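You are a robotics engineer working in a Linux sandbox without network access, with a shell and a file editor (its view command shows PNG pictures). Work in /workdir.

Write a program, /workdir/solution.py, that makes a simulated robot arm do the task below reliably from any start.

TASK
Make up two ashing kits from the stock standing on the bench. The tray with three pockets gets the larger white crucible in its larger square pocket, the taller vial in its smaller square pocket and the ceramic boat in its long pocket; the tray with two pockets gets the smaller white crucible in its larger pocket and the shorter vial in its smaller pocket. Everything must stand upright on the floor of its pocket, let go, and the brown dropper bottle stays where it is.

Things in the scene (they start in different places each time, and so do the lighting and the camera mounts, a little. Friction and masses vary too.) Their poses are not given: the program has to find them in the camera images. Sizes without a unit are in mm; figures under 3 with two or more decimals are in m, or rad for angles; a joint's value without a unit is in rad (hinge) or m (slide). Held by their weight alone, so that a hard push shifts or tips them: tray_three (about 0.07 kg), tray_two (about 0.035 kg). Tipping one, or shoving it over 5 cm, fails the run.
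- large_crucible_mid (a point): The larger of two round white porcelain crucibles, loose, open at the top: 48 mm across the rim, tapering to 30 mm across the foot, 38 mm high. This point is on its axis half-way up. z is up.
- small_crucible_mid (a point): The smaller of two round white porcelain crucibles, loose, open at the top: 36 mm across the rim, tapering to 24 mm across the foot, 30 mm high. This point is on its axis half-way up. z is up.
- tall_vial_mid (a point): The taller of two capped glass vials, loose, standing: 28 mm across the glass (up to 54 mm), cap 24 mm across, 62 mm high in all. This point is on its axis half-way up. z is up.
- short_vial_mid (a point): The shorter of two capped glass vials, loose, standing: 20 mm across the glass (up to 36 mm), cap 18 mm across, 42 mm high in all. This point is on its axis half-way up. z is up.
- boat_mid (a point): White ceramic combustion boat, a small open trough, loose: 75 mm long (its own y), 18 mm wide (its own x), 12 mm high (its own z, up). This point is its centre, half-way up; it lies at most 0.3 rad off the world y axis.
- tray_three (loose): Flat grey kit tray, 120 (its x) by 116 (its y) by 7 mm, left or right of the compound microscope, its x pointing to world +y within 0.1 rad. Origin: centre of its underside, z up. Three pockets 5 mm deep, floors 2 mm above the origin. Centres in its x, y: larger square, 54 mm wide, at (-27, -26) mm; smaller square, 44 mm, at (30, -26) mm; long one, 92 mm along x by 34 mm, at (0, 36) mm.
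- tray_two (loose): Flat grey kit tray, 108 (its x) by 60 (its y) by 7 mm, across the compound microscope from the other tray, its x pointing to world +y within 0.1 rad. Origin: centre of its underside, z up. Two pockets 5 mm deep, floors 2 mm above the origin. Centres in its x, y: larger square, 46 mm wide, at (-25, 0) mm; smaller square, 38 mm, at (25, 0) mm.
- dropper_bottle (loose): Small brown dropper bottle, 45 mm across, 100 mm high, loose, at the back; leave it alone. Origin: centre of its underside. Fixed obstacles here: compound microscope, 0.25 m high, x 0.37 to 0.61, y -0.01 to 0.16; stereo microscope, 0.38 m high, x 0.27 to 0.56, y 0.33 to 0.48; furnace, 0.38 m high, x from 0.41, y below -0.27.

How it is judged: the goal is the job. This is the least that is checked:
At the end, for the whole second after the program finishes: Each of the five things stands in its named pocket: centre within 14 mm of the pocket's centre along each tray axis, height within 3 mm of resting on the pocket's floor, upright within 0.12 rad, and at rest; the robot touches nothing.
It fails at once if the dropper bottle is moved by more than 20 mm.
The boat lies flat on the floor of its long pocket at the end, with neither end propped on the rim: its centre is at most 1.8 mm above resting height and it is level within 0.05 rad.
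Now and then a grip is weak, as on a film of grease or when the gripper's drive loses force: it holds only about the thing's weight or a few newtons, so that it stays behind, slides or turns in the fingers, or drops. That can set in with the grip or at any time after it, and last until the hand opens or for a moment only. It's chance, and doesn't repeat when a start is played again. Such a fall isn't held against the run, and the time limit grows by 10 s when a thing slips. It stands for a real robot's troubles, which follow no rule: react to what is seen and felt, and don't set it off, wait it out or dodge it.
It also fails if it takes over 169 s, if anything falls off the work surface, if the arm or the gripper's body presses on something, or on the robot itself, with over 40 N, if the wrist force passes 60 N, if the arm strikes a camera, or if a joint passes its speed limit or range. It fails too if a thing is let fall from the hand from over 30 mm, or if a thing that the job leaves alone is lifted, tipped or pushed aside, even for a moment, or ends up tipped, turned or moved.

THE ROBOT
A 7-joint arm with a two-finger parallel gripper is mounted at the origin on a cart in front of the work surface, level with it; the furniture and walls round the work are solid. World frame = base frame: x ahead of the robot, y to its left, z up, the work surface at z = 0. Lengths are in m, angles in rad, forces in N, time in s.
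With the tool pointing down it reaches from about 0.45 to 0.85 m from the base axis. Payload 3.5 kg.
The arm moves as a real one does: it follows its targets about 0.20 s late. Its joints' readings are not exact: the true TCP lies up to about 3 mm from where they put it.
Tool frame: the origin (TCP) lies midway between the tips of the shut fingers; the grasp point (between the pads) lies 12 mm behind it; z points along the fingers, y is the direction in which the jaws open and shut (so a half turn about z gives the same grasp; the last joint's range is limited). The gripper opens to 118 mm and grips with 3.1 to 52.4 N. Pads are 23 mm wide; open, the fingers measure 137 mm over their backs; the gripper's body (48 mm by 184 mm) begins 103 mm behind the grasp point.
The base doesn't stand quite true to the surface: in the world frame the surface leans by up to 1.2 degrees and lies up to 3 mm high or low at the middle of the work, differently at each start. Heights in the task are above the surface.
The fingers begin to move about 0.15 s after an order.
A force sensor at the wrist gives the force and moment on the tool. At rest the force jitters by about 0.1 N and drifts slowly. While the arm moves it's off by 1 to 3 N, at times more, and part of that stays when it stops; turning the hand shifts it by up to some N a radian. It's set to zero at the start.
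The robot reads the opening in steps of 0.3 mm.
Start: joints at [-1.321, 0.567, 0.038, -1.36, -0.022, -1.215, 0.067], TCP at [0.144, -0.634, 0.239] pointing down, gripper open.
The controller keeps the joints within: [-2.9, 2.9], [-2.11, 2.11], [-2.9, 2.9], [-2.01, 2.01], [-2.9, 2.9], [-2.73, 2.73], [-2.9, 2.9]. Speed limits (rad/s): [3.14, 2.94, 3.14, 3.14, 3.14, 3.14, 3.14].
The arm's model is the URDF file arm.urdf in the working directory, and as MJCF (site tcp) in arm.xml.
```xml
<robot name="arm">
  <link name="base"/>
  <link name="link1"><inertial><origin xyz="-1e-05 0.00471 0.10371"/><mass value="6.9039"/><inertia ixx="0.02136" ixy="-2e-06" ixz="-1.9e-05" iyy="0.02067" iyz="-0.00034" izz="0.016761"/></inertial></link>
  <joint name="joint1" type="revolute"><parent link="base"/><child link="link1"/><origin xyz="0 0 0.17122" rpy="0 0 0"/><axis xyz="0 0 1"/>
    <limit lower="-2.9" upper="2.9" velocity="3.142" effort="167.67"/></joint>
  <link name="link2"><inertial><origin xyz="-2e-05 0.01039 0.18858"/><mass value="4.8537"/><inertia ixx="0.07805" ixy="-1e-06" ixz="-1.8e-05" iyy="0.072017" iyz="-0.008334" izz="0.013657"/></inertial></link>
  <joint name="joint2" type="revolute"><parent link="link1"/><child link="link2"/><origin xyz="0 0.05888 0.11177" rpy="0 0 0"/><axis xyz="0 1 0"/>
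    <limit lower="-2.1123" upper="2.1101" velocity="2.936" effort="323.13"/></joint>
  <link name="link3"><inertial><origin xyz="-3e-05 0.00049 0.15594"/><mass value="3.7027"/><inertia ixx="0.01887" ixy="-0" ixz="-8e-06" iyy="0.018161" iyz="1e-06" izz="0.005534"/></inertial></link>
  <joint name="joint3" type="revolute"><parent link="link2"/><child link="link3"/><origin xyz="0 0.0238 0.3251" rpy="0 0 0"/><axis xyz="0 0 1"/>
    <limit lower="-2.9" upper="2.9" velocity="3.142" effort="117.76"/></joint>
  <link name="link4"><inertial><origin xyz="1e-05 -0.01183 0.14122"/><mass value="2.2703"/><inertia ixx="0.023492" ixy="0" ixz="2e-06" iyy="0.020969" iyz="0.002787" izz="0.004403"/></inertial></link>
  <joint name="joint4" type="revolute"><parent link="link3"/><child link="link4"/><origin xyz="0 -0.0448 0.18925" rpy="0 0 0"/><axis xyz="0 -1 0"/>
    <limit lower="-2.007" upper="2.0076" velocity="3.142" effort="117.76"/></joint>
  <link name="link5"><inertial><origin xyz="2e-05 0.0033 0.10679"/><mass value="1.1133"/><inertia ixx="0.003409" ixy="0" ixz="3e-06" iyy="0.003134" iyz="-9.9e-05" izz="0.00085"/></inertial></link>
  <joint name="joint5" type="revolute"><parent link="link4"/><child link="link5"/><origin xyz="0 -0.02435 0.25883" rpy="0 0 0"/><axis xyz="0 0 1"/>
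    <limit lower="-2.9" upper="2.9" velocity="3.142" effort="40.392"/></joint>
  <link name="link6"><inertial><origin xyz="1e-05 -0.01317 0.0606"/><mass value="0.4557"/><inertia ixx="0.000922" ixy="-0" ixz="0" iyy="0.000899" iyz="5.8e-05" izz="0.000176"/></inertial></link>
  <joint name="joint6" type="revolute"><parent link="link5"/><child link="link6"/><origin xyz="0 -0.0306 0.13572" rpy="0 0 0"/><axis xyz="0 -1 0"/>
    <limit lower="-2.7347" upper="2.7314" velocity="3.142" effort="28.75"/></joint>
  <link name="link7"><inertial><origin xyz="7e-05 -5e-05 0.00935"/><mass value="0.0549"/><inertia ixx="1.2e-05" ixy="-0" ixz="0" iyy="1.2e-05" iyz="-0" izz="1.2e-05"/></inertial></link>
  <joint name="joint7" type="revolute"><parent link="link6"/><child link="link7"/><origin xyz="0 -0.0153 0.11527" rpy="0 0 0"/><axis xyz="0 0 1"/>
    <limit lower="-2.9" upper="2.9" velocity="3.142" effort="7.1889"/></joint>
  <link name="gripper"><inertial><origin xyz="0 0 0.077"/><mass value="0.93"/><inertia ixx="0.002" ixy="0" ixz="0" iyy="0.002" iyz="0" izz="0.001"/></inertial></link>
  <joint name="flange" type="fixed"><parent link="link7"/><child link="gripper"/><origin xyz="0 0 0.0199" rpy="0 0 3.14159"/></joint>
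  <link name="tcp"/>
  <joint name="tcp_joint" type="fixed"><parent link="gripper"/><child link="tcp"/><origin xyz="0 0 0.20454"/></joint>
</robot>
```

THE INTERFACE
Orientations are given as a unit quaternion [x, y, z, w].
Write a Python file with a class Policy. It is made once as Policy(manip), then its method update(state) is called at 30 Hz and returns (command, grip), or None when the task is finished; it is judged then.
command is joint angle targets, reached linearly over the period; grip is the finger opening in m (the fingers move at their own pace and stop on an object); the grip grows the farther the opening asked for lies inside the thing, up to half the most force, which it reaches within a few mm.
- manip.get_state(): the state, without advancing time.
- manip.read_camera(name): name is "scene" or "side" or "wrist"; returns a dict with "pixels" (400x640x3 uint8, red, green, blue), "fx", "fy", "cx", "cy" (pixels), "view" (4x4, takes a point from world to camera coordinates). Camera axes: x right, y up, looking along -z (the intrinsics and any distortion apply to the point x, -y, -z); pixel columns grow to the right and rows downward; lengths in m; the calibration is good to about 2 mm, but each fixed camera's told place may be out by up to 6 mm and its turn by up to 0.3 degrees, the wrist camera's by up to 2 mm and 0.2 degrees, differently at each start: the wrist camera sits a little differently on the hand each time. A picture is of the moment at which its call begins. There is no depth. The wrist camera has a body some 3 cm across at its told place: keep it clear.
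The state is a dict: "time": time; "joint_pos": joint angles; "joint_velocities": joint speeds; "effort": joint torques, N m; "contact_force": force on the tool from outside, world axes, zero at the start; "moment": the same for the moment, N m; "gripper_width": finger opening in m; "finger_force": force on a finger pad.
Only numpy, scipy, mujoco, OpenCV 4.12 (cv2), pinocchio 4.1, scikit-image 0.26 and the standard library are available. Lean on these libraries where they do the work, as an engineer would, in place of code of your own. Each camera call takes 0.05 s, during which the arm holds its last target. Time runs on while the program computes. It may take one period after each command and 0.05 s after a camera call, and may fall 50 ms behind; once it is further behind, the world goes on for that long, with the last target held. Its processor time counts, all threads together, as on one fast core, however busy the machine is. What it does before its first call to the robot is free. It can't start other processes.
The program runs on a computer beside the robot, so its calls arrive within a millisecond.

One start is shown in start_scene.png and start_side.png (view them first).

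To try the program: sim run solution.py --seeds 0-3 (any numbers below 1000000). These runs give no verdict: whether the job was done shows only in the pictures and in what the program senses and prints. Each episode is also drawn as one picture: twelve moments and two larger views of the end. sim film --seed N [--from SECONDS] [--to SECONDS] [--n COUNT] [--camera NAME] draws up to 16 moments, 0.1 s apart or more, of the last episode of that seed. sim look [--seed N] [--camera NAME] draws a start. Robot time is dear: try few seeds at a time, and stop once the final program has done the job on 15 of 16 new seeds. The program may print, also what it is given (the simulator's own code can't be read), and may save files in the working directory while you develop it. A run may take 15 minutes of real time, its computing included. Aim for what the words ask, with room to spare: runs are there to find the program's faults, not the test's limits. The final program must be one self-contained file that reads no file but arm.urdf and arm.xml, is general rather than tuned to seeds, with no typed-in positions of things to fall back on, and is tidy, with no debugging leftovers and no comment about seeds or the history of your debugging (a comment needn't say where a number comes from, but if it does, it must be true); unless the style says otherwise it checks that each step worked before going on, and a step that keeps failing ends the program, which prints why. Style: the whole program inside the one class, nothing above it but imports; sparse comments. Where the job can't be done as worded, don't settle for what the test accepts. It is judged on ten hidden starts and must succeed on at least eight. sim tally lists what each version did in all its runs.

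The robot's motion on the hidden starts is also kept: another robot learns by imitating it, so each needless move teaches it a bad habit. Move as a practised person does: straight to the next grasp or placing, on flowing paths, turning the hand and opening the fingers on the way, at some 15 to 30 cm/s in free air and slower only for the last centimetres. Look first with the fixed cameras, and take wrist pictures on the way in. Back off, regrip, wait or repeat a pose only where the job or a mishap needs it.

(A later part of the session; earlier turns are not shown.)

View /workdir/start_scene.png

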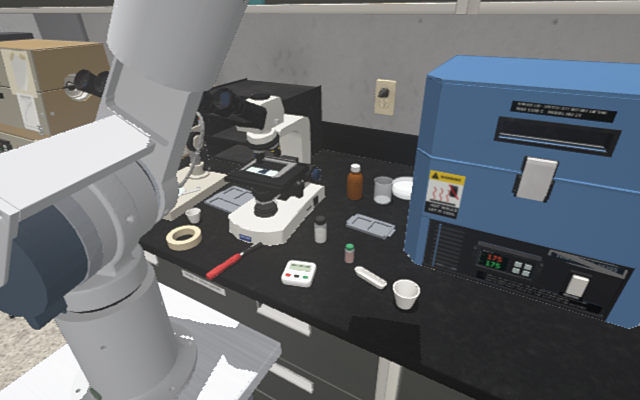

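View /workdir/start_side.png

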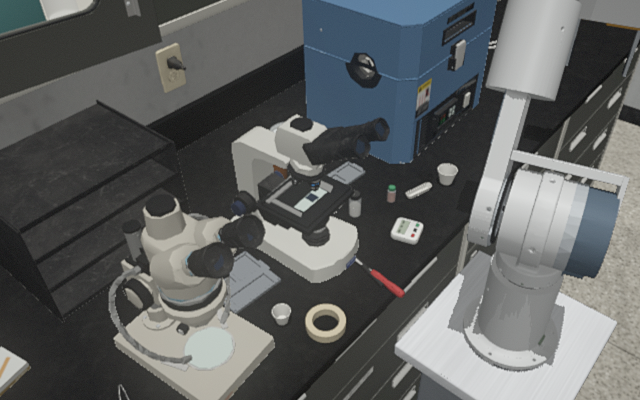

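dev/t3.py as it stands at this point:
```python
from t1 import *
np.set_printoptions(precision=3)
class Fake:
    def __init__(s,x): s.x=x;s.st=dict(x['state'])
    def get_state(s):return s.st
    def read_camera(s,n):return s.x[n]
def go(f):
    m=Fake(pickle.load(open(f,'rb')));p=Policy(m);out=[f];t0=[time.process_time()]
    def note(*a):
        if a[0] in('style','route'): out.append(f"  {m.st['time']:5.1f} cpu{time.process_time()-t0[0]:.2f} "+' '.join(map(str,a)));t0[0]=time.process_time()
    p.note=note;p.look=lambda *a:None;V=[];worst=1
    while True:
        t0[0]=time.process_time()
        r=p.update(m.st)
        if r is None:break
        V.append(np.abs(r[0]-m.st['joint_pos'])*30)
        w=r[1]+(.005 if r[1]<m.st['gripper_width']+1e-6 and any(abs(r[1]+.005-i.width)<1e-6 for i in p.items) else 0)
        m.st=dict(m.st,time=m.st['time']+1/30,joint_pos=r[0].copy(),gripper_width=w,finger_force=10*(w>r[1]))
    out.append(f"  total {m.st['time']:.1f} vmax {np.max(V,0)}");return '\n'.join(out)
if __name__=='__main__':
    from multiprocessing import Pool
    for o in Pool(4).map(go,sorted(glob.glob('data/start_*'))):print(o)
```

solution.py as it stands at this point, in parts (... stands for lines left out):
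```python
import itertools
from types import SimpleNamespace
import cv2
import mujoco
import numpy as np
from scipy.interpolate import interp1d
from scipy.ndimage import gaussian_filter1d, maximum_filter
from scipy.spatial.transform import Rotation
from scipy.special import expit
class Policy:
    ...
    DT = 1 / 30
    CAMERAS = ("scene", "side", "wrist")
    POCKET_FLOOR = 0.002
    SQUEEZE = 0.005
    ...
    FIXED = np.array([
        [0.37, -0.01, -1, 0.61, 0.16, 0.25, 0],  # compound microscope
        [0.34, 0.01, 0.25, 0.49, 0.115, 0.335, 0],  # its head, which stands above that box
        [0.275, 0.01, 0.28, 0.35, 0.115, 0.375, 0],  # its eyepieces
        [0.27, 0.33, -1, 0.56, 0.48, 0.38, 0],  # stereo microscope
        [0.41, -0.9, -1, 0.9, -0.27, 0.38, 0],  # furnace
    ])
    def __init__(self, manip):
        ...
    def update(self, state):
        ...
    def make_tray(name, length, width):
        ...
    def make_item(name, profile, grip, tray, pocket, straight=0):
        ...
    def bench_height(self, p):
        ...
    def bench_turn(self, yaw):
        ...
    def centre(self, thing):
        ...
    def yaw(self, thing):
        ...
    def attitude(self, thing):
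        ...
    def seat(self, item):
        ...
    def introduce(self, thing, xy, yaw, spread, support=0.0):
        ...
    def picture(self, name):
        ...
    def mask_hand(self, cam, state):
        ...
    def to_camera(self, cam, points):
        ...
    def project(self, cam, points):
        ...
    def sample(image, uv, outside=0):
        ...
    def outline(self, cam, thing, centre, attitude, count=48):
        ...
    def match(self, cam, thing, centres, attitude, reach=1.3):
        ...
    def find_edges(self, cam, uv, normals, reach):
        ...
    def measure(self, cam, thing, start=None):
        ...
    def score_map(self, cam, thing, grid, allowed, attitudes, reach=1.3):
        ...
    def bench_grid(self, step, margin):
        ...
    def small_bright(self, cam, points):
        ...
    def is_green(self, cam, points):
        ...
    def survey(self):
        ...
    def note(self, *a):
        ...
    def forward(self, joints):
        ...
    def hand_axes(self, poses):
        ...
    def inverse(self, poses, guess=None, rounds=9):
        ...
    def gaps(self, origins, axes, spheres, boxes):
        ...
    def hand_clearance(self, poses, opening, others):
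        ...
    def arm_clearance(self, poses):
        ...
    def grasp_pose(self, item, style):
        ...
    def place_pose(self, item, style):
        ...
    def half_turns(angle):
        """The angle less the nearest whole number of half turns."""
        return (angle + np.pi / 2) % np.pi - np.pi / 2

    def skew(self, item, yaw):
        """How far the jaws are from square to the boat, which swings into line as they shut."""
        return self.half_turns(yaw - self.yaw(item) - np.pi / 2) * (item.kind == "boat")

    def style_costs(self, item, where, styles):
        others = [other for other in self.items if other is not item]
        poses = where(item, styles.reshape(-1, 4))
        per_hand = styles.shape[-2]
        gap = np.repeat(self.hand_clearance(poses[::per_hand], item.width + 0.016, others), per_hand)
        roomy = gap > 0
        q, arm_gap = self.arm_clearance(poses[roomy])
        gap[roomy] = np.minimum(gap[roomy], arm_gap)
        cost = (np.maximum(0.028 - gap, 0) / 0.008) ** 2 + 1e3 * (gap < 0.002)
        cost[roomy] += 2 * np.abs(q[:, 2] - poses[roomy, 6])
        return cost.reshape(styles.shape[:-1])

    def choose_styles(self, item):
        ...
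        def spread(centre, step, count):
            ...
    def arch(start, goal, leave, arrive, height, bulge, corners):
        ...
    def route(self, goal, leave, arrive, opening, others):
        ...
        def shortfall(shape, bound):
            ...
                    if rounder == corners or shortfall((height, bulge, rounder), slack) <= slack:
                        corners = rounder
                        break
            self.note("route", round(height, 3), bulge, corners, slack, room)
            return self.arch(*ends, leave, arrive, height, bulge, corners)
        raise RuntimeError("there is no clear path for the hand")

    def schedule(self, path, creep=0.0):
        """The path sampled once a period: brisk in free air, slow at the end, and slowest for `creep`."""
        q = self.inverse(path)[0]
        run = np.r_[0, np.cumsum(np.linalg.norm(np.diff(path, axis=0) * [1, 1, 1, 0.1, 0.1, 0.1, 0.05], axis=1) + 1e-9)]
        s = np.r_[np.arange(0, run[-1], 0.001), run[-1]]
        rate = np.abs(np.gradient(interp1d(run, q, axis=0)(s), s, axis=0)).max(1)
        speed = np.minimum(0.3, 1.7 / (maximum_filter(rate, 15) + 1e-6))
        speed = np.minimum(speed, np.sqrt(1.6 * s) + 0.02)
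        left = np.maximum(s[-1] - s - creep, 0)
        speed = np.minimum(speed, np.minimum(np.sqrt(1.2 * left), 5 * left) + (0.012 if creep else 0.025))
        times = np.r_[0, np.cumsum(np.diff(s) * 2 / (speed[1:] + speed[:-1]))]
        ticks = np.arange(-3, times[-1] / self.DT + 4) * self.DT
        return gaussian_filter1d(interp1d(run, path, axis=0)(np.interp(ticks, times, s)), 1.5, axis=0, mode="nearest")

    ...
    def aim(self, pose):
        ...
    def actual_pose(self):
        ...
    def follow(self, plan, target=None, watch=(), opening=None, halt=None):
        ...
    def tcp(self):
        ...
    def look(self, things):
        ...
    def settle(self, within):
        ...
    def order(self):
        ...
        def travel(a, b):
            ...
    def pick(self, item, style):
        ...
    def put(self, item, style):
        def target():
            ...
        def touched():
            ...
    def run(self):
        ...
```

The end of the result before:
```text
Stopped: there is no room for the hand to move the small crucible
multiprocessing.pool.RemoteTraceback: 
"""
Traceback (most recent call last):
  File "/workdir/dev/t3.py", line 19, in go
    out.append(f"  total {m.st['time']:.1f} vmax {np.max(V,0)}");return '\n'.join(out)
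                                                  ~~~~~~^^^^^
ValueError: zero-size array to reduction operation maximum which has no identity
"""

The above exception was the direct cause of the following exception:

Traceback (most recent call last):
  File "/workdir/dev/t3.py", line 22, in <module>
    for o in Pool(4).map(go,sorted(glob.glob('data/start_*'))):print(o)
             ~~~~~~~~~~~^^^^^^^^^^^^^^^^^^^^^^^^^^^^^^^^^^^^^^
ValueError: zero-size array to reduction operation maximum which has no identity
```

```bash
cd /workdir; sed -i 's/V=\[\];/V=[np.zeros(7)];/' dev/t3.py; OMP_NUM_THREADS=1 python3 dev/t3.py
```

```text
Stopped: there is no room for the hand to move the small crucible
data/start_39776.pkl
    0.0 cpu1.02 style tall vial [ 0.213 -0.227  0.    -0.77 ] [ 0.213 -0.227  0.    -0.77 ] 3.1870249618838384
    0.0 cpu0.01 route 0.238 0 [0.5, 0.5] 0 [0.17  0.024]
    2.6 cpu0.30 route 0.378 -0.06 [0.1, 0.5] 0 [0.024 0.029]
    7.0 cpu0.05 style small crucible [ 2.053 -0.142  0.    -0.27 ] [ 1.571 -0.142  0.    -0.27 ] 7.645548997002033
    7.0 cpu0.01 route 0.095 0 [0.5, 0.5] 0 [0.019 0.012]
    9.0 cpu0.12 route 0.38 0 [0.3, 0.3] 0 [0.012 0.022]
   13.6 cpu0.04 style boat [ 1.793 -0.17   0.    -0.6  ] [ 1.48 -0.17  0.   -0.1 ] 2.7804215746527663
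   13.6 cpu0.01 route 0.052 0 [0.5, 0.5] 0 [-0.002  0.023]
   15.1 cpu0.11 route 0.38 0 [0.3, 0.5] 0 [0.023 0.026]
   19.9 cpu0.08 style large crucible [ 1.481 -0.057  0.    -0.6  ] [ 1.481 -0.057  0.    -0.27 ] 0.9964450249331247
   19.9 cpu0.01 route 0.078 0 [0.5, 0.5] 0 [0.026 0.055]
   21.3 cpu0.01 route 0.071 0 [0.5, 0.5] 0 [0.055 0.032]
   23.6 cpu0.05 style short vial [-1.783 -0.34   0.    -0.27 ] [ 1.751 -0.34   0.    -0.27 ] 16.60642200621288
   23.6 cpu0.17 route 0.283 0 [0.5, 0.3] 0 [-0.012  0.009]
   27.9 cpu0.13 route 0.38 0 [0.5, 0.3] 0 [0.009 0.02 ]
  total 34.6 vmax [1.893 1.747 2.601 1.113 2.985 1.196 2.99 ]
data/start_55990.pkl
    0.0 cpu0.81 style tall vial [ 0.303 -0.255  0.    -0.77 ] [ 0.303 -0.255  0.    -0.77 ] 3.2788573391710853
    0.0 cpu0.01 route 0.238 0 [0.5, 0.5] 0 [0.168 0.032]
    2.6 cpu0.24 route 0.301 -0.06 [0.5, 0.3] 0 [0.032 0.028]
    6.6 cpu0.04 style small crucible [ 1.963 -0.198  0.    -0.27 ] [ 1.571 -0.198  0.    -0.27 ] 13.189897845076041
    6.6 cpu0.01 route 0.093 0 [0.5, 0.5] 0 [0.017 0.008]
    8.5 cpu0.15 route 0.38 0 [0.3, 0.5] 0 [0.008 0.013]
   13.0 cpu0.06 style large crucible [ 1.873 -0.199  0.    -0.95 ] [-0.998 -0.199  0.    -0.95 ] 4.479189469661869
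   13.0 cpu0.01 route 0.085 0 [0.5, 0.5] 0 [0.01  0.025]
   14.5 cpu0.11 route 0.405 0 [0.5, 0.5] 0 [0.025 0.028]
   19.6 cpu0.05 style boat [-1.801 -0.057  0.    -0.95 ] [-1.653 -0.057  0.    -0.95 ] 1.0155355694934336
   19.6 cpu0.01 route 0.058 0 [0.5, 0.5] 0 [-0.015  0.028]
   21.2 cpu0.01 route 0.051 0 [0.5, 0.5] 0 [0.028 0.038]
   23.2 cpu0.05 style short vial [-1.963 -0.368  0.    -0.95 ] [ 1.391 -0.368  0.    -0.95 ] 11.589130295928488
   23.2 cpu0.01 route 0.079 0 [0.5, 0.5] 0 [0.011 0.013]
   24.8 cpu0.09 route 0.33 0.1 [0.5, 0.5] 0 [0.013 0.016]
  total 31.1 vmax [2.035 1.301 2.486 0.94  2.031 1.148 2.967]
data/start_64822.pkl
    0.0 cpu0.86 style short vial [ 0.303 -0.255  0.    -0.78 ] [ 0.303 -0.255  0.    -0.78 ] 3.4284262605395712
    0.0 cpu0.01 route 0.238 0 [0.5, 0.5] 0 [0.17  0.024]
    2.7 cpu0.25 route 0.314 -0.06 [0.5, 0.3] 0 [0.024 0.031]
    6.8 cpu0.06 style small crucible [ 1.571  0.085  0.    -0.27 ] [ 1.571  0.085  0.    -0.27 ] 3.2596387137891654
    6.8 cpu0.19 route 0.297 0 [0.3, 0.5] 0 [0.026 0.021]
    9.9 cpu0.01 route 0.063 0 [0.5, 0.5] 0 [0.021 0.041]
   12.4 cpu0.05 style boat [ 1.882 -0.17   0.    -0.27 ] [ 1.526 -0.17   0.    -0.77 ] 4.088192535266094
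   12.4 cpu0.01 route 0.052 0 [0.5, 0.5] 0 [0.    0.018]
   13.8 cpu0.11 route 0.38 0 [0.5, 0.3] 0 [0.018 0.021]
   18.6 cpu0.05 style large crucible [ 1.571 -0.142  0.    -0.77 ] [ 1.571 -0.142  0.    -0.77 ] 8.71592802036212
   18.6 cpu0.12 route 0.26 0 [0.1, 0.1] 0 [0.021 0.017]
   21.2 cpu0.02 route 0.078 0 [0.5, 0.5] 0 [0.017 0.008]
   23.4 cpu0.05 style tall vial [ 1.751 -0.312  0.    -0.6  ] [ 1.751 -0.312  0.    -0.6  ] 2.3832198095864303
   23.4 cpu0.07 route 0.355 0 [0.5, 0.18] 0 [-0.004  0.028]
   27.0 cpu0.14 route 0.405 0 [0.18, 0.5] 0 [0.028 0.022]
  total 32.7 vmax [1.686 1.817 2.074 1.233 2.694 1.505 2.849]
data/start_66933.pkl
    0.0 cpu0.76 style tall vial [ 0.573 -0.368  0.    -0.78 ] [ 1.783 -0.368  0.    -0.78 ] 14.506744542329068
    0.0 cpu0.02 route 0.238 0 [0.5, 0.5] 0 [0.151 0.028]
    2.7 cpu0.31 route 0.405 0 [0.1, 0.5] 0.006 [0.028 0.005]
    8.4 cpu0.05 style small crucible [ 1.751 -0.34   0.    -0.43 ] [-0.875 -0.34   0.    -0.6  ] 4.829975379173809
    8.4 cpu0.10 route 0.38 0 [0.5, 0.18] 0 [0.004 0.027]
   12.4 cpu0.01 route 0.075 0 [0.5, 0.5] 0 [0.027 0.03 ]
   15.9 cpu0.05 style boat [ 2.123 -0.227  0.     0.4  ] [ 1.625 -0.227  0.    -0.1  ] 17.58369175773261
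   15.9 cpu0.18 route 0.287 0 [0.3, 0.5] 0 [0.003 0.011]
   19.9 cpu0.11 route 0.38 0 [0.5, 0.3] 0 [0.011 0.012]
   24.7 cpu0.07 style short vial [ 1.963 -0.227  0.    -0.77 ] [ 1.963 -0.227  0.     0.23 ] 2.5555181693999103
   24.7 cpu0.01 route 0.082 0 [0.5, 0.5] 0 [0.012 0.026]
   26.3 cpu0.12 route 0.38 0 [0.3, 0.3] 0 [0.026 0.032]
   31.2 cpu0.05 style large crucible [-1.963 -0.198  0.    -0.95 ] [ 1.571 -0.198  0.    -0.95 ] 17.678760768924658
   31.2 cpu0.47 route 0.28 0 [0.1, 0.18] 0.006 [0.034 0.005]
   35.8 cpu0.24 route 0.305 0.1 [0.5, 0.18] 0.006 [0.005 0.025]
  total 41.9 vmax [2.214 1.239 2.426 0.998 2.12  1.797 3.001]
data/start_67790.pkl
    0.0 cpu0.76 style short vial [ 0.483 -0.34   0.    -0.6  ] [ 1.751 -0.34   0.    -0.6  ] 6.415527538128265
    0.0 cpu0.01 route 0.238 0 [0.5, 0.5] 0 [0.169 0.031]
    2.7 cpu0.13 route 0.38 0 [0.3, 0.3] 0 [0.031 0.02 ]
    8.2 cpu0.05 style boat [ 1.77  -0.198  0.    -0.27 ] [ 1.466 -0.198  0.     0.57 ] 5.40642771320455
    8.2 cpu0.16 route 0.231 -0.03 [0.5, 0.1] 0 [0.01  0.022]
   10.7 cpu0.12 route 0.38 0 [0.3, 0.3] 0 [0.022 0.019]
   15.7 cpu0.08 style tall vial [ 1.963 -0.255  0.    -0.1  ] [ 1.963 -0.255  0.    -0.1  ] 2.152352059588552
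   15.7 cpu0.01 route 0.103 0 [0.5, 0.5] 0 [0.018 0.027]
   17.4 cpu0.01 route 0.078 0 [0.5, 0.5] 0 [0.027 0.027]
   19.6 cpu0.07 style large crucible [-0.18   0.056  0.    -0.27 ] [ 1.178  0.056  0.    -0.27 ] 6.09194561607626
   19.6 cpu0.22 route 0.295 -0.06 [0.5, 0.3] 0 [0.027 0.018]
   23.1 cpu0.24 route 0.295 -0.06 [0.3, 0.18] 0 [0.018 0.025]
   27.2 cpu0.07 style small crucible [ 1.358 -0.142  0.    -0.77 ] [ 1.571 -0.142  0.    -0.77 ] 1.4116955981770136
   27.2 cpu0.01 route 0.069 0 [0.5, 0.5] 0 [0.004 0.028]
   28.8 cpu0.09 route 0.305 0.1 [0.5, 0.18] 0 [0.028 0.023]
  total 34.2 vmax [2.114 1.883 2.224 1.456 2.857 1.244 2.976]
data/start_68458.pkl
    0.0 cpu0.78 style small crucible [ 0.18  -0.198  0.    -1.12 ] [ 1.571 -0.198  0.    -1.12 ] 11.191311768037723
    0.0 cpu0.02 route 0.238 0 [0.5, 0.5] 0 [0.172 0.02 ]
    2.6 cpu0.11 route 0.38 0 [0.3, 0.3] 0 [0.02  0.008]
    7.9 cpu0.08 style tall vial [ 1.751 -0.198  0.    -0.95 ] [ 1.751 -0.198  0.    -0.95 ] 1.1685939359254804
    7.9 cpu0.01 route 0.109 0 [0.5, 0.5] 0 [0.006 0.026]
    9.6 cpu0.14 route 0.405 0 [0.5, 0.5] 0 [0.026 0.042]
   14.4 cpu0.05 style boat [-1.778  0.     0.    -0.95 ] [-1.597  0.     0.    -0.95 ] 4.328263509512973
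   14.4 cpu0.07 route 0.147 0.03 [0.5, 0.3] 0 [0.001 0.024]
   17.8 cpu0.01 route 0.056 0 [0.5, 0.5] 0 [0.024 0.024]
   19.9 cpu0.08 style large crucible [-1.571 -0.17   0.    -0.95 ] [-1.481 -0.17   0.    -0.95 ] 0.8735201334436318
   19.9 cpu0.01 route 0.082 0 [0.5, 0.5] 0 [0.021 0.032]
   21.3 cpu0.01 route 0.074 0 [0.5, 0.5] 0 [0.032 0.027]
   23.6 cpu0.06 style short vial [-1.783 -0.34   0.    -0.95 ] [ 1.751 -0.34   0.    -0.95 ] 14.154537701960315
   23.6 cpu0.01 route 0.086 0 [0.5, 0.5] 0 [-0.012  0.007]
   25.4 cpu0.08 route 0.305 0.1 [0.5, 0.3] 0 [0.007 0.019]
  total 31.7 vmax [1.641 1.501 1.482 1.532 2.592 1.636 2.98 ]
data/start_68459.pkl
    0.0 cpu0.78 style small crucible [ 0.213 -0.199  0.    -1.12 ] [-0.875 -0.199  0.    -1.12 ] 4.03913249447785
    0.0 cpu0.02 route 0.238 0 [0.5, 0.5] 0 [0.174 0.026]
    2.6 cpu0.37 route 0.391 -0.06 [0.5, 0.3] 0 [0.026 0.031]
    7.3 cpu0.06 style boat [ 1.37  -0.142  0.    -0.77 ] [ 1.659 -0.142  0.    -0.77 ] 5.486621672126894
    7.3 cpu0.18 route 0.28 0 [0.5, 0.3] 0 [-0.002  0.025]
   10.7 cpu0.11 route 0.38 0 [0.5, 0.3] 0 [0.025 0.016]
   15.6 cpu0.07 style short vial [ 1.751 -0.198  0.    -0.77 ] [ 1.751 -0.198  0.    -0.77 ] 1.4127791489634505
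   15.6 cpu0.01 route 0.086 0 [0.5, 0.5] 0 [0.011 0.023]
   17.0 cpu0.11 route 0.38 0 [0.3, 0.3] 0 [0.023 0.035]
   21.9 cpu0.05 style tall vial [-1.783 -0.368  0.    -1.12 ] [ 1.391 -0.368  0.    -1.12 ] 19.34051403680102
   21.9 cpu0.16 route 0.306 0 [0.5, 0.5] 0 [0.019 0.005]
   26.1 cpu0.09 route 0.305 0.1 [0.5, 0.18] 0 [0.005 0.017]
   31.2 cpu0.05 style large crucible [-1.481 -0.057  0.    -1.12 ] [ 1.571 -0.057  0.     0.57 ] 8.148139087949017
   31.2 cpu0.10 route 0.38 0 [0.5, 0.3] 0 [0.015 0.02 ]
   35.6 cpu0.12 route 0.38 0 [0.18, 0.3] 0 [0.02  0.025]
  total 41.7 vmax [1.633 1.432 1.861 1.096 2.017 1.126 3.032]
data/start_80142.pkl
    0.0 cpu0.71 style large crucible [ 0.213 -0.284  0.    -0.77 ] [-0.875 -0.284  0.    -0.77 ] 4.659847534502839
    0.0 cpu0.01 route 0.238 0 [0.5, 0.5] 0 [0.175 0.027]
    2.6 cpu0.32 route 0.447 0 [0.3, 0.5] 0 [0.027 0.027]
    7.5 cpu0.06 style tall vial [ 1.571  0.085  0.    -0.6  ] [ 1.873  0.085  0.    -0.6  ] 3.7598333943591777
    7.5 cpu0.15 route 0.277 0 [0.3, 0.18] 0 [-0.005  0.023]
   11.2 cpu0.01 route 0.076 0 [0.5, 0.5] 0 [0.023 0.027]
   13.7 cpu0.04 style small crucible [ 2.053 -0.114  0.    -0.27 ] [ 1.571 -0.114  0.    -0.27 ] 8.314822155663665
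   13.7 cpu0.01 route 0.093 0 [0.5, 0.5] 0 [0.019 0.01 ]
   15.4 cpu0.11 route 0.38 0 [0.3, 0.3] 0 [0.01  0.017]
   19.9 cpu0.05 style boat [ 1.669 -0.17   0.    -0.27 ] [ 1.495 -0.17   0.    -0.1  ] 4.187575674342252
   19.9 cpu0.01 route 0.06 0 [0.5, 0.5] 0 [0.003 0.022]
   21.5 cpu0.11 route 0.38 0 [0.3, 0.3] 0 [0.022 0.024]
   26.4 cpu0.07 style short vial [ 2.266 -0.227  0.     0.23 ] [ 1.963 -0.227  0.     0.57 ] 7.6260612021445455
   26.4 cpu0.01 route 0.084 0 [0.5, 0.5] 0 [0.012 0.015]
   28.0 cpu0.08 route 0.305 0.1 [0.5, 0.3] 0 [0.015 0.015]
  total 33.5 vmax [1.441 1.888 1.754 1.148 2.925 1.493 2.947]
data/start_83028.pkl
    0.0 cpu0.84 style large crucible [ 0.09 -0.17  0.   -1.12] [ 1.571 -0.17   0.    -1.12 ] 13.326072175112929
    0.0 cpu0.01 route 0.238 0 [0.5, 0.5] 0 [0.166 0.02 ]
    2.6 cpu0.12 route 0.38 0 [0.3, 0.18] 0 [0.02  0.005]
    8.0 cpu0.07 style short vial [ 1.963 -0.227  0.    -0.27 ] [ 1.963 -0.227  0.    -0.27 ] 1.7458062344265057
    8.0 cpu0.06 route 0.28 0.1 [0.5, 0.3] 0 [-0.013  0.028]
   11.3 cpu0.02 route 0.065 0 [0.5, 0.5] 0 [0.028 0.033]
   13.4 cpu0.09 style small crucible [ 1.571 -0.056  0.    -0.6  ] [ 1.571 -0.056  0.    -0.6  ] 0.853959775872364
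   13.4 cpu0.01 route 0.073 0 [0.5, 0.5] 0 [0.026 0.054]
   15.0 cpu0.01 route 0.065 0 [0.5, 0.5] 0 [0.054 0.03 ]
   17.1 cpu0.04 style boat [-1.766 -0.17   0.    -0.95 ] [ 1.593 -0.17   0.    -0.95 ] 13.382052811267464
   17.1 cpu0.18 route 0.277 0 [0.3, 0.18] 0 [0.   0.01]
   21.3 cpu0.12 route 0.38 0 [0.3, 0.3] 0 [0.01  0.024]
   26.9 cpu0.05 style tall vial [ 1.963 -0.283  0.    -0.95 ] [ 1.963 -0.283  0.    -0.95 ] 6.32921678475027
   26.9 cpu0.01 route 0.103 0 [0.5, 0.5] 0 [0.014 0.015]
   28.4 cpu0.03 route 0.105 0 [0.5, 0.5] 0 [0.015 0.017]
  total 31.7 vmax [1.664 1.725 1.495 1.373 2.844 1.193 2.977]
data/start_84723.pkl
    0.0 cpu0.82 style large crucible [ 0.213 -0.227  0.    -0.77 ] [-0.998 -0.227  0.    -0.77 ] 4.444716066108862
    0.0 cpu0.02 route 0.238 0 [0.5, 0.5] 0 [0.171 0.025]
    2.6 cpu0.36 route 0.45 0 [0.3, 0.5] 0 [0.025 0.032]
    7.5 cpu0.07 style tall vial [ 1.571  0.085  0.    -0.27 ] [ 1.873  0.085  0.    -0.27 ] 4.8471089384504085
    7.5 cpu0.18 route 0.279 0 [0.3, 0.18] 0 [-0.004  0.022]
   11.2 cpu0.02 route 0.079 0 [0.5, 0.5] 0 [0.022 0.027]
   13.7 cpu0.05 style short vial [ 1.873 -0.283  0.    -0.27 ] [ 1.783 -0.283  0.     0.23 ] 2.506785774126464
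   13.7 cpu0.01 route 0.096 0 [0.5, 0.5] 0 [0.004 0.03 ]
   15.4 cpu0.14 route 0.38 0 [0.18, 0.5] 0 [0.03  0.021]
   20.1 cpu0.05 style boat [ 1.693 -0.17   0.    -0.1  ] [ 1.495 -0.17   0.    -0.1  ] 4.351111627735073
   20.1 cpu0.06 route 0.077 0 [0.5, 0.1] 0 [0.014 0.025]
   21.9 cpu0.11 route 0.38 0 [0.3, 0.3] 0 [0.025 0.024]
   26.8 cpu0.06 style small crucible [ 1.571 -0.085  0.    -0.43 ] [ 1.571 -0.085  0.     0.4  ] 2.109659654265946
   26.8 cpu0.01 route 0.073 0 [0.5, 0.5] 0 [0.007 0.035]
   28.2 cpu0.08 route 0.305 0.1 [0.5, 0.18] 0 [0.035 0.02 ]
  total 33.6 vmax [2.327 1.889 2.778 1.18  2.958 1.513 2.944]
data/start_85060.pkl
    0.0 cpu0.76 style short vial [ 0.483 -0.283  0.    -0.6  ] [ 1.571 -0.283  0.    -0.6  ] 5.485631015649407
    0.0 cpu0.01 route 0.238 0 [0.5, 0.5] 0 [0.165 0.029]
    2.7 cpu0.12 route 0.38 0 [0.18, 0.3] 0 [0.029 0.021]
    8.2 cpu0.07 style tall vial [ 1.963 -0.198  0.    -0.78 ] [ 1.873 -0.198  0.    -0.77 ] 1.7046372113876842
    8.2 cpu0.01 route 0.108 0 [0.5, 0.5] 0 [0.018 0.028]
   10.0 cpu0.12 route 0.405 0 [0.5, 0.5] 0 [0.028 0.047]
   14.7 cpu0.05 style boat [ 1.84  -0.142  0.     0.07 ] [ 1.592 -0.142  0.     0.23 ] 2.0881916533813865
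   14.7 cpu0.01 route 0.096 0 [0.5, 0.5] 0 [-0.001  0.031]
   16.5 cpu0.01 route 0.055 0 [0.5, 0.5] 0 [0.031 0.038]
   18.7 cpu0.06 style large crucible [-0.09   0.056  0.    -0.27 ] [ 1.088  0.056  0.    -0.27 ] 6.875447952016147
   18.7 cpu0.20 route 0.299 -0.06 [0.5, 0.3] 0 [0.028 0.014]
   22.0 cpu0.23 route 0.297 -0.06 [0.18, 0.18] 0 [0.014 0.028]
   26.0 cpu0.05 style small crucible [-1.481 -0.057  0.    -0.95 ] [ 1.481 -0.057  0.    -0.95 ] 12.209137912643955
   26.0 cpu0.02 route 0.07 0.03 [0.5, 0.5] 0 [0.003 0.016]
   28.3 cpu0.12 route 0.38 0 [0.3, 0.3] 0 [0.016 0.012]
  total 34.3 vmax [1.521 1.938 2.477 1.832 2.527 1.607 2.972]
data/start_92035.pkl
    0.0 cpu0.74 style small crucible [ 0.213 -0.284  0.    -0.77 ] [-0.998 -0.284  0.    -0.77 ] 1017.9837166748983
  total 0.0 vmax [0. 0. 0. 0. 0. 0. 0.]
```

```bash
cd /workdir; python3 - <<'E'
s=open('solution.py').read()
a=s.index("    def style_costs");b=s.index("    def schedule")
s=s[:a]+'''    def style_costs(self, item, where, leans, yaws, swings):
        """For each lean, the styles on a grid and how cramped each one is."""
        styles = np.array([(y, lean, 0, s) for lean in leans for y in yaws for s in swings])
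        others = [other for other in self.items if other is not item]
        poses = where(item, styles)
        gap = np.repeat(self.hand_clearance(poses[::len(swings)], item.width + 0.016, others), len(swings))
        roomy = gap > 0
        q, arm_gap = self.arm_clearance(poses[roomy])
        gap[roomy] = np.minimum(gap[roomy], arm_gap)
        cost = (np.maximum(0.028 - gap, 0) / 0.007) ** 2 + 1e3 * (gap <= 0)
        cost[roomy] += 2 * np.abs(q[:, 2] - poses[roomy, 6])
        return styles.reshape(len(leans), -1, 4), cost.reshape(len(leans), -1)

    def choose_styles(self, item):
        """Hand styles for the grasp and the placing, with much the same lean so that the item stays upright."""
        def spread(centre, step, count):
            return centre + step * np.arange(-count, count + 1)

        boat, effort = item.kind == "boat", np.array([1.2, 0, 0, 0.6])
        grids = 2 * [(spread(-0.13, 0.065, 4), spread(0, np.pi / 10, 7), [-1.0, -0.6, -0.1, 0.4])]
        if boat:
            square = np.pi / 2 + self.half_turns(self.yaw(item))
            yaws = np.r_[spread(square, 0.2, 2), spread(square - np.pi, 0.2, 2)], self.yaw(item.tray) - [0, np.pi]
            grids = [(leans, y, swings) for (leans, _, swings), y in zip(grids, yaws)]
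        for _ in range(2):
            grasps, grasp_cost = self.style_costs(item, self.grasp_pose, *grids[0])
            places, place_cost = self.style_costs(item, self.place_pose, *grids[1])
            grasp_cost += (np.abs(grasps - self.pose[3:]) @ effort + (grasps[..., 1] / 0.25) ** 2
                           + (self.skew(item, grasps[..., 0]) / 0.18) ** 2)
            tilt = np.subtract.outer(grids[0][0], grids[1][0]) / (0.02 if boat else 0.035)
            total = (grasp_cost[:, None, :, None] + place_cost[None, :, None] + tilt[..., None, None] ** 2
                     + np.abs(grasps[0][:, None] - places[0]) @ effort)
            i, j, k, m = np.unravel_index(total.argmin(), total.shape)
            grasp, place = grasps[i, k], places[j, m]
            grids = [(spread(style[1], 0.022, 2), spread(style[0], 0.08, count), spread(style[3], 0.17, 1))
                     for style, count in ((grasp, 2), (place, 0 if boat else 2))]
        self.note("style", item.name, grasp, place, round(total.min(), 1))
        if total.min() > 1e3:
            raise RuntimeError(f"there is no room for the hand to move the {item.name}")
        return grasp, place

    # ---- Paths

    @staticmethod
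    def arch(start, goal, height, bulge, corners):
        """Poses that rise from start, cross at `height` swerving by `bulge`, and come down on goal."""
        u = np.linspace(0, 1, 13)[:, None]
        legs = []
        for end, share in zip((start, goal), corners):
            foot = height - (height - end[2]) * min(1, 2.5 * share)
            bend = (1 - u) ** 2 * [0, foot] + 2 * u * (1 - u) * [0, height] + u ** 2 * [share, height]
            legs.append(np.r_[np.linspace([0, end[2]], bend[0], 4, endpoint=False), bend,
                              np.linspace(bend[-1], [0.5, height], 5)[1:]])
        along, z = np.r_[legs[0], legs[1][-2::-1] * [-1, 1] + [1, 0]].T
        change = goal - start
        path = start + np.outer(along, change)
        path[:, 3:6] = start[3:6] + np.outer((along + along ** 2 * (3 - 2 * along)) / 2, change[3:6])
        path[:, :2] += np.outer(np.sin(np.pi * along), change[1::-1] * [1, -1]) * bulge / (np.hypot(*change[:2]) + 1e-6)
        path[:, 2] = z
        return path

    def route(self, goal, leave, arrive, opening, others):
        """Straight up by `leave`, the shortest and roundest arch that is clear, then down by `arrive`."""
        ends = np.array([self.pose, goal])
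        ends[:, 2] += leave, arrive
        room = np.minimum(self.hand_clearance(ends, opening, others), self.arm_clearance(ends)[1])

        def clear(height, bulge, corners, slack):
            path = self.arch(*ends, height, bulge, corners)
            away = np.linalg.norm(path[:, None, :2] - ends[:, :2], axis=2)
            need = np.minimum(0.02, (room - 0.003 + 0.1 * away).min(1)) - slack
            return (np.all(self.hand_clearance(path, opening, others) > need)
                    and np.all(self.arm_clearance(path)[1] > need))

        low = max(ends[0, 2] + min(leave, 0.025), ends[1, 2] + 0.025)
        if (ends[0, 1] > self.FIXED[0, 1]) != (ends[1, 1] > self.FIXED[0, 1]):
            low = max(low, self.FIXED[0, 5] + 0.04)
        span = np.linalg.norm(goal[:2] - self.pose[:2])
        options = sorted(itertools.product(np.arange(low, 0.47, 0.03), (0, 0.03, -0.03, 0.06, -0.06, 0.1, -0.1)),
                         key=lambda o: 2 * o[0] + np.hypot(span, 2.5 * o[1]))
        for slack in (0, 0.006):
            for (height, bulge), share in itertools.product(options, (0.5, 0.1)):
                corners = [share, share]
                if not clear(height, bulge, corners, slack):
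                    continue
                for end, share in itertools.product((0, 1), (0.5, 0.3, 0.18)):
                    rounder = [share if i == end else c for i, c in enumerate(corners)]
                    if share > corners[end] and clear(height, bulge, rounder, slack):
                        corners = rounder
                self.note("route", round(height, 3), bulge, corners, slack, room)
                return np.r_[[self.pose], self.arch(*ends, height, bulge, corners), [goal]]
        raise RuntimeError("there is no clear path for the hand")

'''+s[b:]
s=s.replace("1.7 / (maximum","1.6 / (maximum")
open('solution.py','w').write(s)
E
OMP_NUM_THREADS=1 python3 dev/t3.py
```

```text
data/start_39776.pkl
    0.0 cpu0.87 style tall vial [ 0.234 -0.238  0.    -0.77 ] [ 0.234 -0.238  0.    -0.77 ] 3.4
    0.0 cpu0.02 route 0.238 0 [0.5, 0.5] 0 [0.17  0.027]
    2.6 cpu0.21 route 0.2 -0.1 [0.5, 0.5] 0 [0.027 0.03 ]
    6.0 cpu0.09 style small crucible [ 1.965 -0.195  0.    -0.27 ] [ 1.571 -0.152  0.    -0.83 ] 8.2
    6.0 cpu0.02 route 0.096 0 [0.5, 0.5] 0 [0.03  0.019]
    8.0 cpu0.11 route 0.38 0 [0.3, 0.5] 0 [0.019 0.021]
   12.5 cpu0.05 style boat [ 1.913 -0.173  0.    -0.83 ] [ 1.48  -0.173  0.     0.23 ] 3.2
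   12.5 cpu0.01 route 0.063 0 [0.5, 0.5] 0 [0.015 0.025]
   14.0 cpu0.15 route 0.38 0 [0.3, 0.5] 0 [0.024 0.03 ]
   18.8 cpu0.11 style large crucible [ 1.491 -0.043  0.    -0.77 ] [ 1.491 -0.043  0.    -0.77 ] 1.0
   18.8 cpu0.02 route 0.073 0 [0.5, 0.5] 0 [0.03 0.06]
   20.4 cpu0.02 route 0.074 0 [0.5, 0.5] 0 [0.06  0.033]
   22.7 cpu0.07 style short vial [ 0.628 -0.39   0.    -1.   ] [ 1.805 -0.347  0.    -1.   ] 19.5
   22.7 cpu0.19 route 0.289 0.03 [0.5, 0.1] 0 [0.011 0.004]
   25.7 cpu0.11 route 0.35 0.1 [0.1, 0.3] 0 [0.004 0.022]
  total 32.1 vmax [2.348 1.407 2.75  1.37  2.238 1.172 2.782]
data/start_55990.pkl
    0.0 cpu1.20 style tall vial [ 0.234 -0.238  0.    -0.83 ] [ 0.234 -0.238  0.    -0.83 ] 3.5
    0.0 cpu0.02 route 0.238 0 [0.5, 0.5] 0 [0.168 0.026]
    2.6 cpu0.24 route 0.193 -0.1 [0.5, 0.5] 0 [0.027 0.026]
    6.1 cpu0.09 style small crucible [ 1.965 -0.238  0.    -0.27 ] [ 1.571 -0.173  0.    -0.27 ] 13.1
    6.1 cpu0.02 route 0.094 0 [0.5, 0.5] 0 [0.025 0.014]
    8.0 cpu0.14 route 0.38 0 [0.18, 0.5] 0 [0.014 0.019]
   12.6 cpu0.10 style large crucible [ 1.805 -0.217  0.    -0.83 ] [-1.097 -0.217  0.    -0.83 ] 5.2
   12.6 cpu0.02 route 0.081 0 [0.5, 0.5] 0 [0.02  0.027]
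   14.1 cpu0.15 route 0.38 0 [0.3, 0.5] 0 [0.027 0.033]
   19.2 cpu0.09 style boat [-1.801 -0.065  0.    -0.83 ] [-1.653 -0.065  0.    -0.83 ] 1.2
   19.2 cpu0.02 route 0.069 0 [0.5, 0.5] 0 [0.011 0.03 ]
   20.8 cpu0.02 route 0.055 0 [0.5, 0.5] 0 [0.03  0.041]
   22.8 cpu0.10 style short vial [-1.885 -0.369  0.    -0.83 ] [ 1.805 -0.347  0.    -0.77 ] 12.8
   22.8 cpu0.02 route 0.074 0 [0.5, 0.5] 0 [0.019 0.014]
   24.5 cpu0.11 route 0.32 0.1 [0.5, 0.3] 0 [0.014 0.021]
  total 31.0 vmax [1.774 1.603 2.096 0.967 2.836 1.179 2.785]
data/start_64822.pkl
    0.0 cpu1.42 style short vial [ 0.314 -0.26   0.    -0.83 ] [ 0.314 -0.26   0.    -0.83 ] 3.7
    0.0 cpu0.02 route 0.238 0 [0.5, 0.5] 0 [0.17  0.024]
    2.7 cpu0.31 route 0.211 -0.1 [0.5, 0.5] 0 [0.024 0.031]
    6.2 cpu0.07 style small crucible [ 1.571  0.087  0.    -0.27 ] [ 1.571  0.087  0.    -0.27 ] 3.7
    6.2 cpu0.01 route 0.076 0.03 [0.5, 0.5] 0 [0.031 0.022]
    8.3 cpu0.01 route 0.064 0 [0.5, 0.5] 0 [0.022 0.043]
   10.8 cpu0.06 style boat [ 1.832 -0.151  0.    -0.27 ] [ 1.526 -0.173  0.    -0.27 ] 4.9
   10.8 cpu0.01 route 0.061 0 [0.5, 0.5] 0 [0.014 0.024]
   12.3 cpu0.17 route 0.38 0 [0.5, 0.3] 0 [0.024 0.018]
   17.0 cpu0.09 style large crucible [ 1.725 -0.151  0.    -1.   ] [ 1.571 -0.108  0.    -1.   ] 7.9
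   17.0 cpu0.02 route 0.08 0 [0.5, 0.5] 0 [0.018 0.02 ]
   18.5 cpu0.01 route 0.081 0 [0.5, 0.5] 0 [0.019 0.019]
   20.7 cpu0.06 style tall vial [ 1.571 -0.325  0.    -0.77 ] [ 1.731 -0.325  0.    -0.77 ] 2.4
   20.7 cpu0.08 route 0.38 0 [0.5, 0.3] 0 [0.012 0.031]
   24.4 cpu0.12 route 0.41 0 [0.18, 0.5] 0 [0.026 0.024]
  total 30.1 vmax [2.513 1.281 2.772 1.088 2.355 1.219 2.773]
data/start_66933.pkl
    0.0 cpu0.88 style tall vial [ 0.628 -0.412  0.    -0.43 ] [ 1.571 -0.412  0.    -0.43 ] 13.7
    0.0 cpu0.01 route 0.238 0 [0.5, 0.5] 0 [0.151 0.024]
    2.8 cpu0.29 route 0.38 -0.03 [0.18, 0.3] 0.006 [0.025 0.009]
    8.4 cpu0.07 style small crucible [ 1.571 -0.347  0.    -0.6  ] [-0.862 -0.347  0.    -0.6  ] 5.1
    8.4 cpu0.09 route 0.38 0 [0.5, 0.18] 0 [0.009 0.025]
   12.3 cpu0.05 route 0.101 0 [0.5, 0.5] 0 [0.025 0.03 ]
   16.0 cpu0.06 style boat [ 1.413 -0.195  0.    -0.6  ] [ 1.625 -0.217  0.    -0.6  ] 18.2
   16.0 cpu0.09 route 0.133 0.06 [0.1, 0.5] 0 [0.019 0.016]
   19.2 cpu0.07 route 0.29 0.1 [0.3, 0.3] 0 [0.015 0.01 ]
   23.7 cpu0.12 style short vial [ 2.045 -0.239  0.    -0.77 ] [ 2.045 -0.239  0.    -0.43 ] 2.1
   23.7 cpu0.02 route 0.077 0 [0.5, 0.5] 0 [0.01  0.022]
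   25.1 cpu0.09 route 0.32 -0.1 [0.5, 0.3] 0 [0.023 0.027]
   29.7 cpu0.08 style large crucible [-1.965 -0.217  0.    -1.   ] [ 1.571 -0.195  0.    -1.   ] 20.8
   29.7 cpu0.20 route 0.204 0.06 [0.5, 0.5] 0 [0.027 0.005]
   33.6 cpu0.14 route 0.41 -0.06 [0.5, 0.5] 0 [0.005 0.026]
  total 40.5 vmax [2.09  1.344 2.389 1.085 2.081 1.434 2.891]
data/start_67790.pkl
    0.0 cpu1.02 style short vial [ 0.474 -0.347  0.    -0.6  ] [ 1.805 -0.347  0.    -0.6  ] 6.9
    0.0 cpu0.02 route 0.238 0 [0.5, 0.5] 0 [0.169 0.032]
    2.7 cpu0.12 route 0.38 0 [0.3, 0.3] 0 [0.032 0.022]
    8.2 cpu0.05 style boat [ 1.8   -0.195  0.    -0.43 ] [ 1.466 -0.173  0.     0.4  ] 5.5
    8.2 cpu0.07 route 0.175 -0.03 [0.5, 0.5] 0 [0.021 0.022]
   10.4 cpu0.10 route 0.38 0 [0.3, 0.3] 0 [0.021 0.027]
   15.4 cpu0.09 style tall vial [ 1.965 -0.26   0.    -0.1  ] [ 1.965 -0.26   0.     0.23 ] 2.3
   15.4 cpu0.01 route 0.098 0 [0.5, 0.5] 0 [0.026 0.028]
   17.1 cpu0.01 route 0.08 0 [0.5, 0.5] 0 [0.027 0.031]
   19.3 cpu0.08 style large crucible [-0.16   0.065  0.    -0.43 ] [ 1.177  0.065  0.    -0.43 ] 7.4
   19.3 cpu0.19 route 0.306 0.03 [0.5, 0.18] 0 [0.034 0.018]
   22.9 cpu0.22 route 0.311 -0.03 [0.18, 0.5] 0 [0.018 0.027]
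   26.8 cpu0.09 style small crucible [ 1.337 -0.13   0.    -1.   ] [ 1.491 -0.13   0.    -1.   ] 1.8
   26.8 cpu0.01 route 0.069 0 [0.5, 0.5] 0 [0.016 0.032]
   28.5 cpu0.05 route 0.29 0.1 [0.5, 0.1] 0 [0.033 0.022]
  total 33.9 vmax [2.091 1.934 1.697 1.196 2.728 1.313 2.801]
data/start_68458.pkl
    0.0 cpu0.77 style small crucible [ 0.16  -0.195  0.    -1.17 ] [ 1.571 -0.152  0.    -1.   ] 10.0
    0.0 cpu0.01 route 0.238 0 [0.5, 0.5] 0 [0.172 0.02 ]
    2.6 cpu0.10 route 0.38 0 [0.3, 0.18] 0 [0.019 0.019]
    8.1 cpu0.08 style tall vial [ 1.725 -0.173  0.    -1.   ] [ 1.725 -0.173  0.    -0.77 ] 1.1
    8.1 cpu0.01 route 0.104 0 [0.5, 0.5] 0 [0.019 0.025]
    9.7 cpu0.09 route 0.32 -0.1 [0.5, 0.3] 0 [0.025 0.05 ]
   14.2 cpu0.05 style boat [-1.778  0.     0.    -1.   ] [-1.597  0.     0.    -1.   ] 5.7
   14.2 cpu0.05 route 0.157 -0.03 [0.5, 0.5] 0 [0.017 0.031]
   17.6 cpu0.01 route 0.06 0 [0.5, 0.5] 0 [0.029 0.024]
   19.7 cpu0.10 style large crucible [-1.571 -0.13   0.    -1.   ] [-1.257 -0.13   0.    -1.   ] 0.9
   19.7 cpu0.01 route 0.076 0 [0.5, 0.5] 0 [0.024 0.046]
   21.1 cpu0.01 route 0.077 0 [0.5, 0.5] 0 [0.046 0.026]
   23.4 cpu0.07 style short vial [-1.725 -0.368  0.    -0.6  ] [ 1.805 -0.347  0.    -0.6  ] 15.5
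   23.4 cpu0.02 route 0.081 0.03 [0.5, 0.5] 0 [0.011 0.012]
   25.3 cpu0.08 route 0.32 0.1 [0.5, 0.3] 0 [0.012 0.019]
  total 31.9 vmax [1.684 1.462 1.745 1.481 2.812 1.625 2.808]
data/start_68459.pkl
    0.0 cpu1.14 style small crucible [ 0.08  -0.217  0.    -1.   ] [-0.782 -0.217  0.    -1.   ] 4.4
    0.0 cpu0.02 route 0.238 0 [0.5, 0.5] 0 [0.174 0.029]
    2.6 cpu0.35 route 0.221 -0.1 [0.5, 0.5] 0 [0.029 0.027]
    6.4 cpu0.08 style boat [ 1.37  -0.152  0.    -0.77 ] [ 1.659 -0.152  0.    -0.83 ] 5.0
    6.4 cpu0.12 route 0.154 0.06 [0.5, 0.5] 0 [0.013 0.023]
    9.2 cpu0.14 route 0.38 0 [0.5, 0.3] 0 [0.022 0.019]
   14.0 cpu0.13 style short vial [ 1.885 -0.195  0.    -0.83 ] [ 1.885 -0.195  0.    -0.77 ] 1.1
   14.0 cpu0.02 route 0.081 0 [0.5, 0.5] 0 [0.02  0.025]
   15.5 cpu0.12 route 0.38 0 [0.5, 0.5] 0 [0.026 0.042]
   20.1 cpu0.07 style tall vial [ 0.394 -0.304  0.    -0.6  ] [ 1.805 -0.304  0.    -0.83 ] 16.9
   20.1 cpu0.18 route 0.311 0.03 [0.5, 0.18] 0 [0.029 0.008]
   23.4 cpu0.07 route 0.32 0.1 [0.1, 0.3] 0 [0.008 0.019]
   28.6 cpu0.05 style large crucible [ 2.045 -0.151  0.    -0.43 ] [ 1.571 -0.108  0.    -0.43 ] 7.9
   28.6 cpu0.09 route 0.38 0 [0.5, 0.3] 0 [0.019 0.016]
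   32.4 cpu0.10 route 0.38 0 [0.18, 0.3] 0 [0.016 0.021]
  total 38.0 vmax [1.913 2.298 1.87  1.03  2.853 1.815 2.781]
data/start_80142.pkl
    0.0 cpu0.77 style large crucible [ 0.234 -0.282  0.    -0.83 ] [-0.862 -0.282  0.    -0.83 ] 5.2
    0.0 cpu0.01 route 0.238 0 [0.5, 0.5] 0 [0.175 0.028]
    2.6 cpu0.20 route 0.196 -0.1 [0.5, 0.5] 0 [0.028 0.026]
    6.5 cpu0.08 style tall vial [ 1.571  0.087  0.    -0.6  ] [ 1.885  0.087  0.    -0.6  ] 4.4
    6.5 cpu0.11 route 0.157 0.1 [0.3, 0.5] 0 [0.013 0.024]
    9.5 cpu0.01 route 0.079 0 [0.5, 0.5] 0 [0.023 0.027]
   12.1 cpu0.05 style small crucible [ 2.045 -0.151  0.    -0.43 ] [ 1.571 -0.108  0.    -0.43 ] 8.5
   12.1 cpu0.01 route 0.094 0 [0.5, 0.5] 0 [0.027 0.014]
   13.7 cpu0.10 route 0.38 0 [0.3, 0.3] 0 [0.014 0.02 ]
   18.3 cpu0.05 style boat [ 1.669 -0.173  0.    -0.27 ] [ 1.495 -0.173  0.     0.23 ] 4.7
   18.3 cpu0.05 route 0.068 0 [0.5, 0.18] 0 [0.015 0.023]
   19.9 cpu0.10 route 0.38 0 [0.3, 0.3] 0 [0.023 0.028]
   24.9 cpu0.10 style short vial [ 2.199 -0.195  0.     0.23 ] [ 1.965 -0.238  0.     0.57 ] 7.3
   24.9 cpu0.01 route 0.078 0 [0.5, 0.5] 0 [0.02  0.022]
   26.4 cpu0.07 route 0.29 0.1 [0.5, 0.18] 0 [0.021 0.018]
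  total 31.9 vmax [1.775 1.816 1.642 1.153 2.804 1.286 2.786]
data/start_83028.pkl
    0.0 cpu0.83 style large crucible [ 0.154 -0.173  0.    -1.17 ] [ 1.571 -0.108  0.    -1.   ] 11.5
    0.0 cpu0.01 route 0.238 0 [0.5, 0.5] 0 [0.166 0.021]
    2.6 cpu0.10 route 0.38 0 [0.3, 0.18] 0 [0.021 0.021]
    8.0 cpu0.09 style short vial [ 1.885 -0.238  0.    -0.27 ] [ 1.885 -0.238  0.     0.23 ] 2.1
    8.0 cpu0.06 route 0.29 -0.1 [0.3, 0.3] 0 [0.013 0.027]
   11.5 cpu0.01 route 0.065 0 [0.5, 0.5] 0 [0.027 0.033]
   13.6 cpu0.10 style small crucible [ 1.651 -0.065  0.    -0.43 ] [ 1.651 -0.065  0.    -0.43 ] 1.2
   13.6 cpu0.01 route 0.077 0 [0.5, 0.5] 0 [0.034 0.051]
   15.2 cpu0.01 route 0.066 0 [0.5, 0.5] 0 [0.051 0.028]
   17.4 cpu0.04 style boat [-1.776 -0.173  0.    -0.83 ] [ 1.593 -0.173  0.    -0.83 ] 16.4
   17.4 cpu0.16 route 0.243 0.06 [0.5, 0.1] 0 [0.014 0.01 ]
   21.6 cpu0.11 route 0.38 0 [0.3, 0.3] 0 [0.01  0.024]
   27.3 cpu0.06 style tall vial [ 1.965 -0.238  0.    -1.   ] [ 1.885 -0.282  0.    -1.   ] 5.9
   27.3 cpu0.01 route 0.098 0 [0.5, 0.5] 0 [0.021 0.027]
   28.8 cpu0.02 route 0.11 0 [0.5, 0.5] 0 [0.025 0.018]
  total 32.1 vmax [1.685 1.654 2.469 1.356 2.822 1.178 2.8  ]
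data/start_84723.pkl
    0.0 cpu0.80 style large crucible [ 0.234 -0.238  0.    -0.83 ] [-0.942 -0.238  0.    -0.83 ] 4.9
    0.0 cpu0.02 route 0.238 0 [0.5, 0.5] 0 [0.171 0.026]
    2.6 cpu0.20 route 0.198 -0.1 [0.5, 0.5] 0 [0.026 0.029]
    6.4 cpu0.09 style tall vial [-0.234  0.     0.    -0.6  ] [-1.097  0.     0.    -0.6  ] 3.6
    6.4 cpu0.18 route 0.308 0.03 [0.5, 0.18] 0 [0.014 0.02 ]
    9.6 cpu0.23 route 0.29 0 [0.1, 0.5] 0 [0.02  0.036]
   13.4 cpu0.06 style short vial [ 1.805 -0.282  0.    -0.27 ] [ 1.805 -0.282  0.     0.23 ] 6.3
   13.4 cpu0.02 route 0.096 -0.03 [0.5, 0.5] 0 [0.018 0.028]
   16.4 cpu0.10 route 0.38 0 [0.18, 0.5] 0 [0.028 0.021]
   21.0 cpu0.05 style boat [ 1.773 -0.174  0.    -0.43 ] [ 1.495 -0.174  0.    -0.43 ] 6.2
   21.0 cpu0.05 route 0.081 0 [0.5, 0.3] 0 [0.021 0.024]
   22.8 cpu0.10 route 0.38 0 [0.3, 0.5] 0 [0.023 0.02 ]
   27.7 cpu0.08 style small crucible [ 1.571 -0.087  0.    -0.43 ] [ 1.571 -0.087  0.     0.4  ] 2.1
   27.7 cpu0.01 route 0.068 0 [0.5, 0.5] 0 [0.016 0.035]
   29.0 cpu0.08 route 0.32 0.1 [0.5, 0.18] 0 [0.035 0.022]
  total 34.5 vmax [2.148 1.832 2.632 1.308 2.784 1.242 2.818]
data/start_85060.pkl
    0.0 cpu0.80 style short vial [ 0.474 -0.282  0.    -0.6  ] [ 1.731 -0.282  0.    -0.6  ] 6.2
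    0.0 cpu0.01 route 0.238 0 [0.5, 0.5] 0 [0.165 0.029]
    2.7 cpu0.13 route 0.38 0 [0.3, 0.3] 0 [0.03  0.023]
    8.1 cpu0.09 style tall vial [ 1.965 -0.195  0.    -0.77 ] [ 1.885 -0.195  0.    -0.77 ] 1.6
    8.1 cpu0.01 route 0.103 0 [0.5, 0.5] 0 [0.023 0.028]
    9.8 cpu0.09 route 0.32 -0.1 [0.5, 0.3] 0 [0.024 0.049]
   14.3 cpu0.07 style boat [ 1.84 -0.13  0.    0.23] [ 1.592 -0.13   0.     0.23 ] 2.4
   14.3 cpu0.01 route 0.097 0 [0.5, 0.5] 0 [0.015 0.035]
   16.1 cpu0.01 route 0.056 0 [0.5, 0.5] 0 [0.036 0.042]
   18.4 cpu0.08 style large crucible [ 0.     0.043  0.    -0.43 ] [ 1.097  0.043  0.    -0.43 ] 8.4
   18.4 cpu0.18 route 0.279 0.06 [0.5, 0.1] 0 [0.027 0.013]
   21.7 cpu0.27 route 0.31 -0.03 [0.1, 0.5] 0 [0.013 0.028]
   25.6 cpu0.06 style small crucible [-1.491 -0.044  0.    -0.83 ] [ 1.571 -0.065  0.     0.57 ] 11.8
   25.6 cpu0.08 route 0.161 0 [0.5, 0.3] 0 [0.015 0.021]
   28.6 cpu0.10 route 0.38 0 [0.18, 0.3] 0 [0.021 0.021]
  total 34.7 vmax [1.728 1.769 2.796 1.867 2.382 1.633 2.799]
data/start_92035.pkl
    0.0 cpu0.71 style small crucible [ 0.16  -0.195  0.    -1.17 ] [ 1.571 -0.108  0.    -1.   ] 17.7
    0.0 cpu0.01 route 0.238 0 [0.5, 0.5] 0 [0.172 0.018]
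    2.6 cpu0.11 route 0.38 0 [0.3, 0.18] 0 [0.017 0.015]
    8.0 cpu0.06 style boat [ 1.719 -0.152  0.    -0.27 ] [ 1.619 -0.152  0.    -0.27 ] 3.0
    8.0 cpu0.02 route 0.065 0 [0.5, 0.5] 0 [0.015 0.023]
    9.7 cpu0.11 route 0.38 0 [0.3, 0.5] 0 [0.023 0.028]
   14.5 cpu0.09 style large crucible [ 1.651 -0.043  0.    -0.6  ] [ 1.651 -0.043  0.    -0.6  ] 0.3
   14.5 cpu0.01 route 0.076 0 [0.5, 0.5] 0 [0.028 0.051]
   15.9 cpu0.01 route 0.077 0 [0.5, 0.5] 0 [0.052 0.04 ]
   18.2 cpu0.08 style tall vial [-0.16   0.044  0.    -0.27 ] [-0.942  0.044  0.    -0.27 ] 6.0
   18.2 cpu0.18 route 0.31 0.03 [0.5, 0.1] 0 [0.013 0.018]
   21.7 cpu0.19 route 0.292 0 [0.1, 0.5] 0 [0.018 0.036]
   25.5 cpu0.06 style short vial [ 1.731 -0.26   0.    -0.43 ] [ 1.731 -0.26   0.    -0.43 ] 5.3
   25.5 cpu0.02 route 0.096 -0.03 [0.5, 0.5] 0 [0.019 0.032]
   28.5 cpu0.09 route 0.38 0 [0.3, 0.5] 0 [0.032 0.021]
  total 34.2 vmax [1.7   1.819 2.349 1.516 2.819 1.712 2.813]
```

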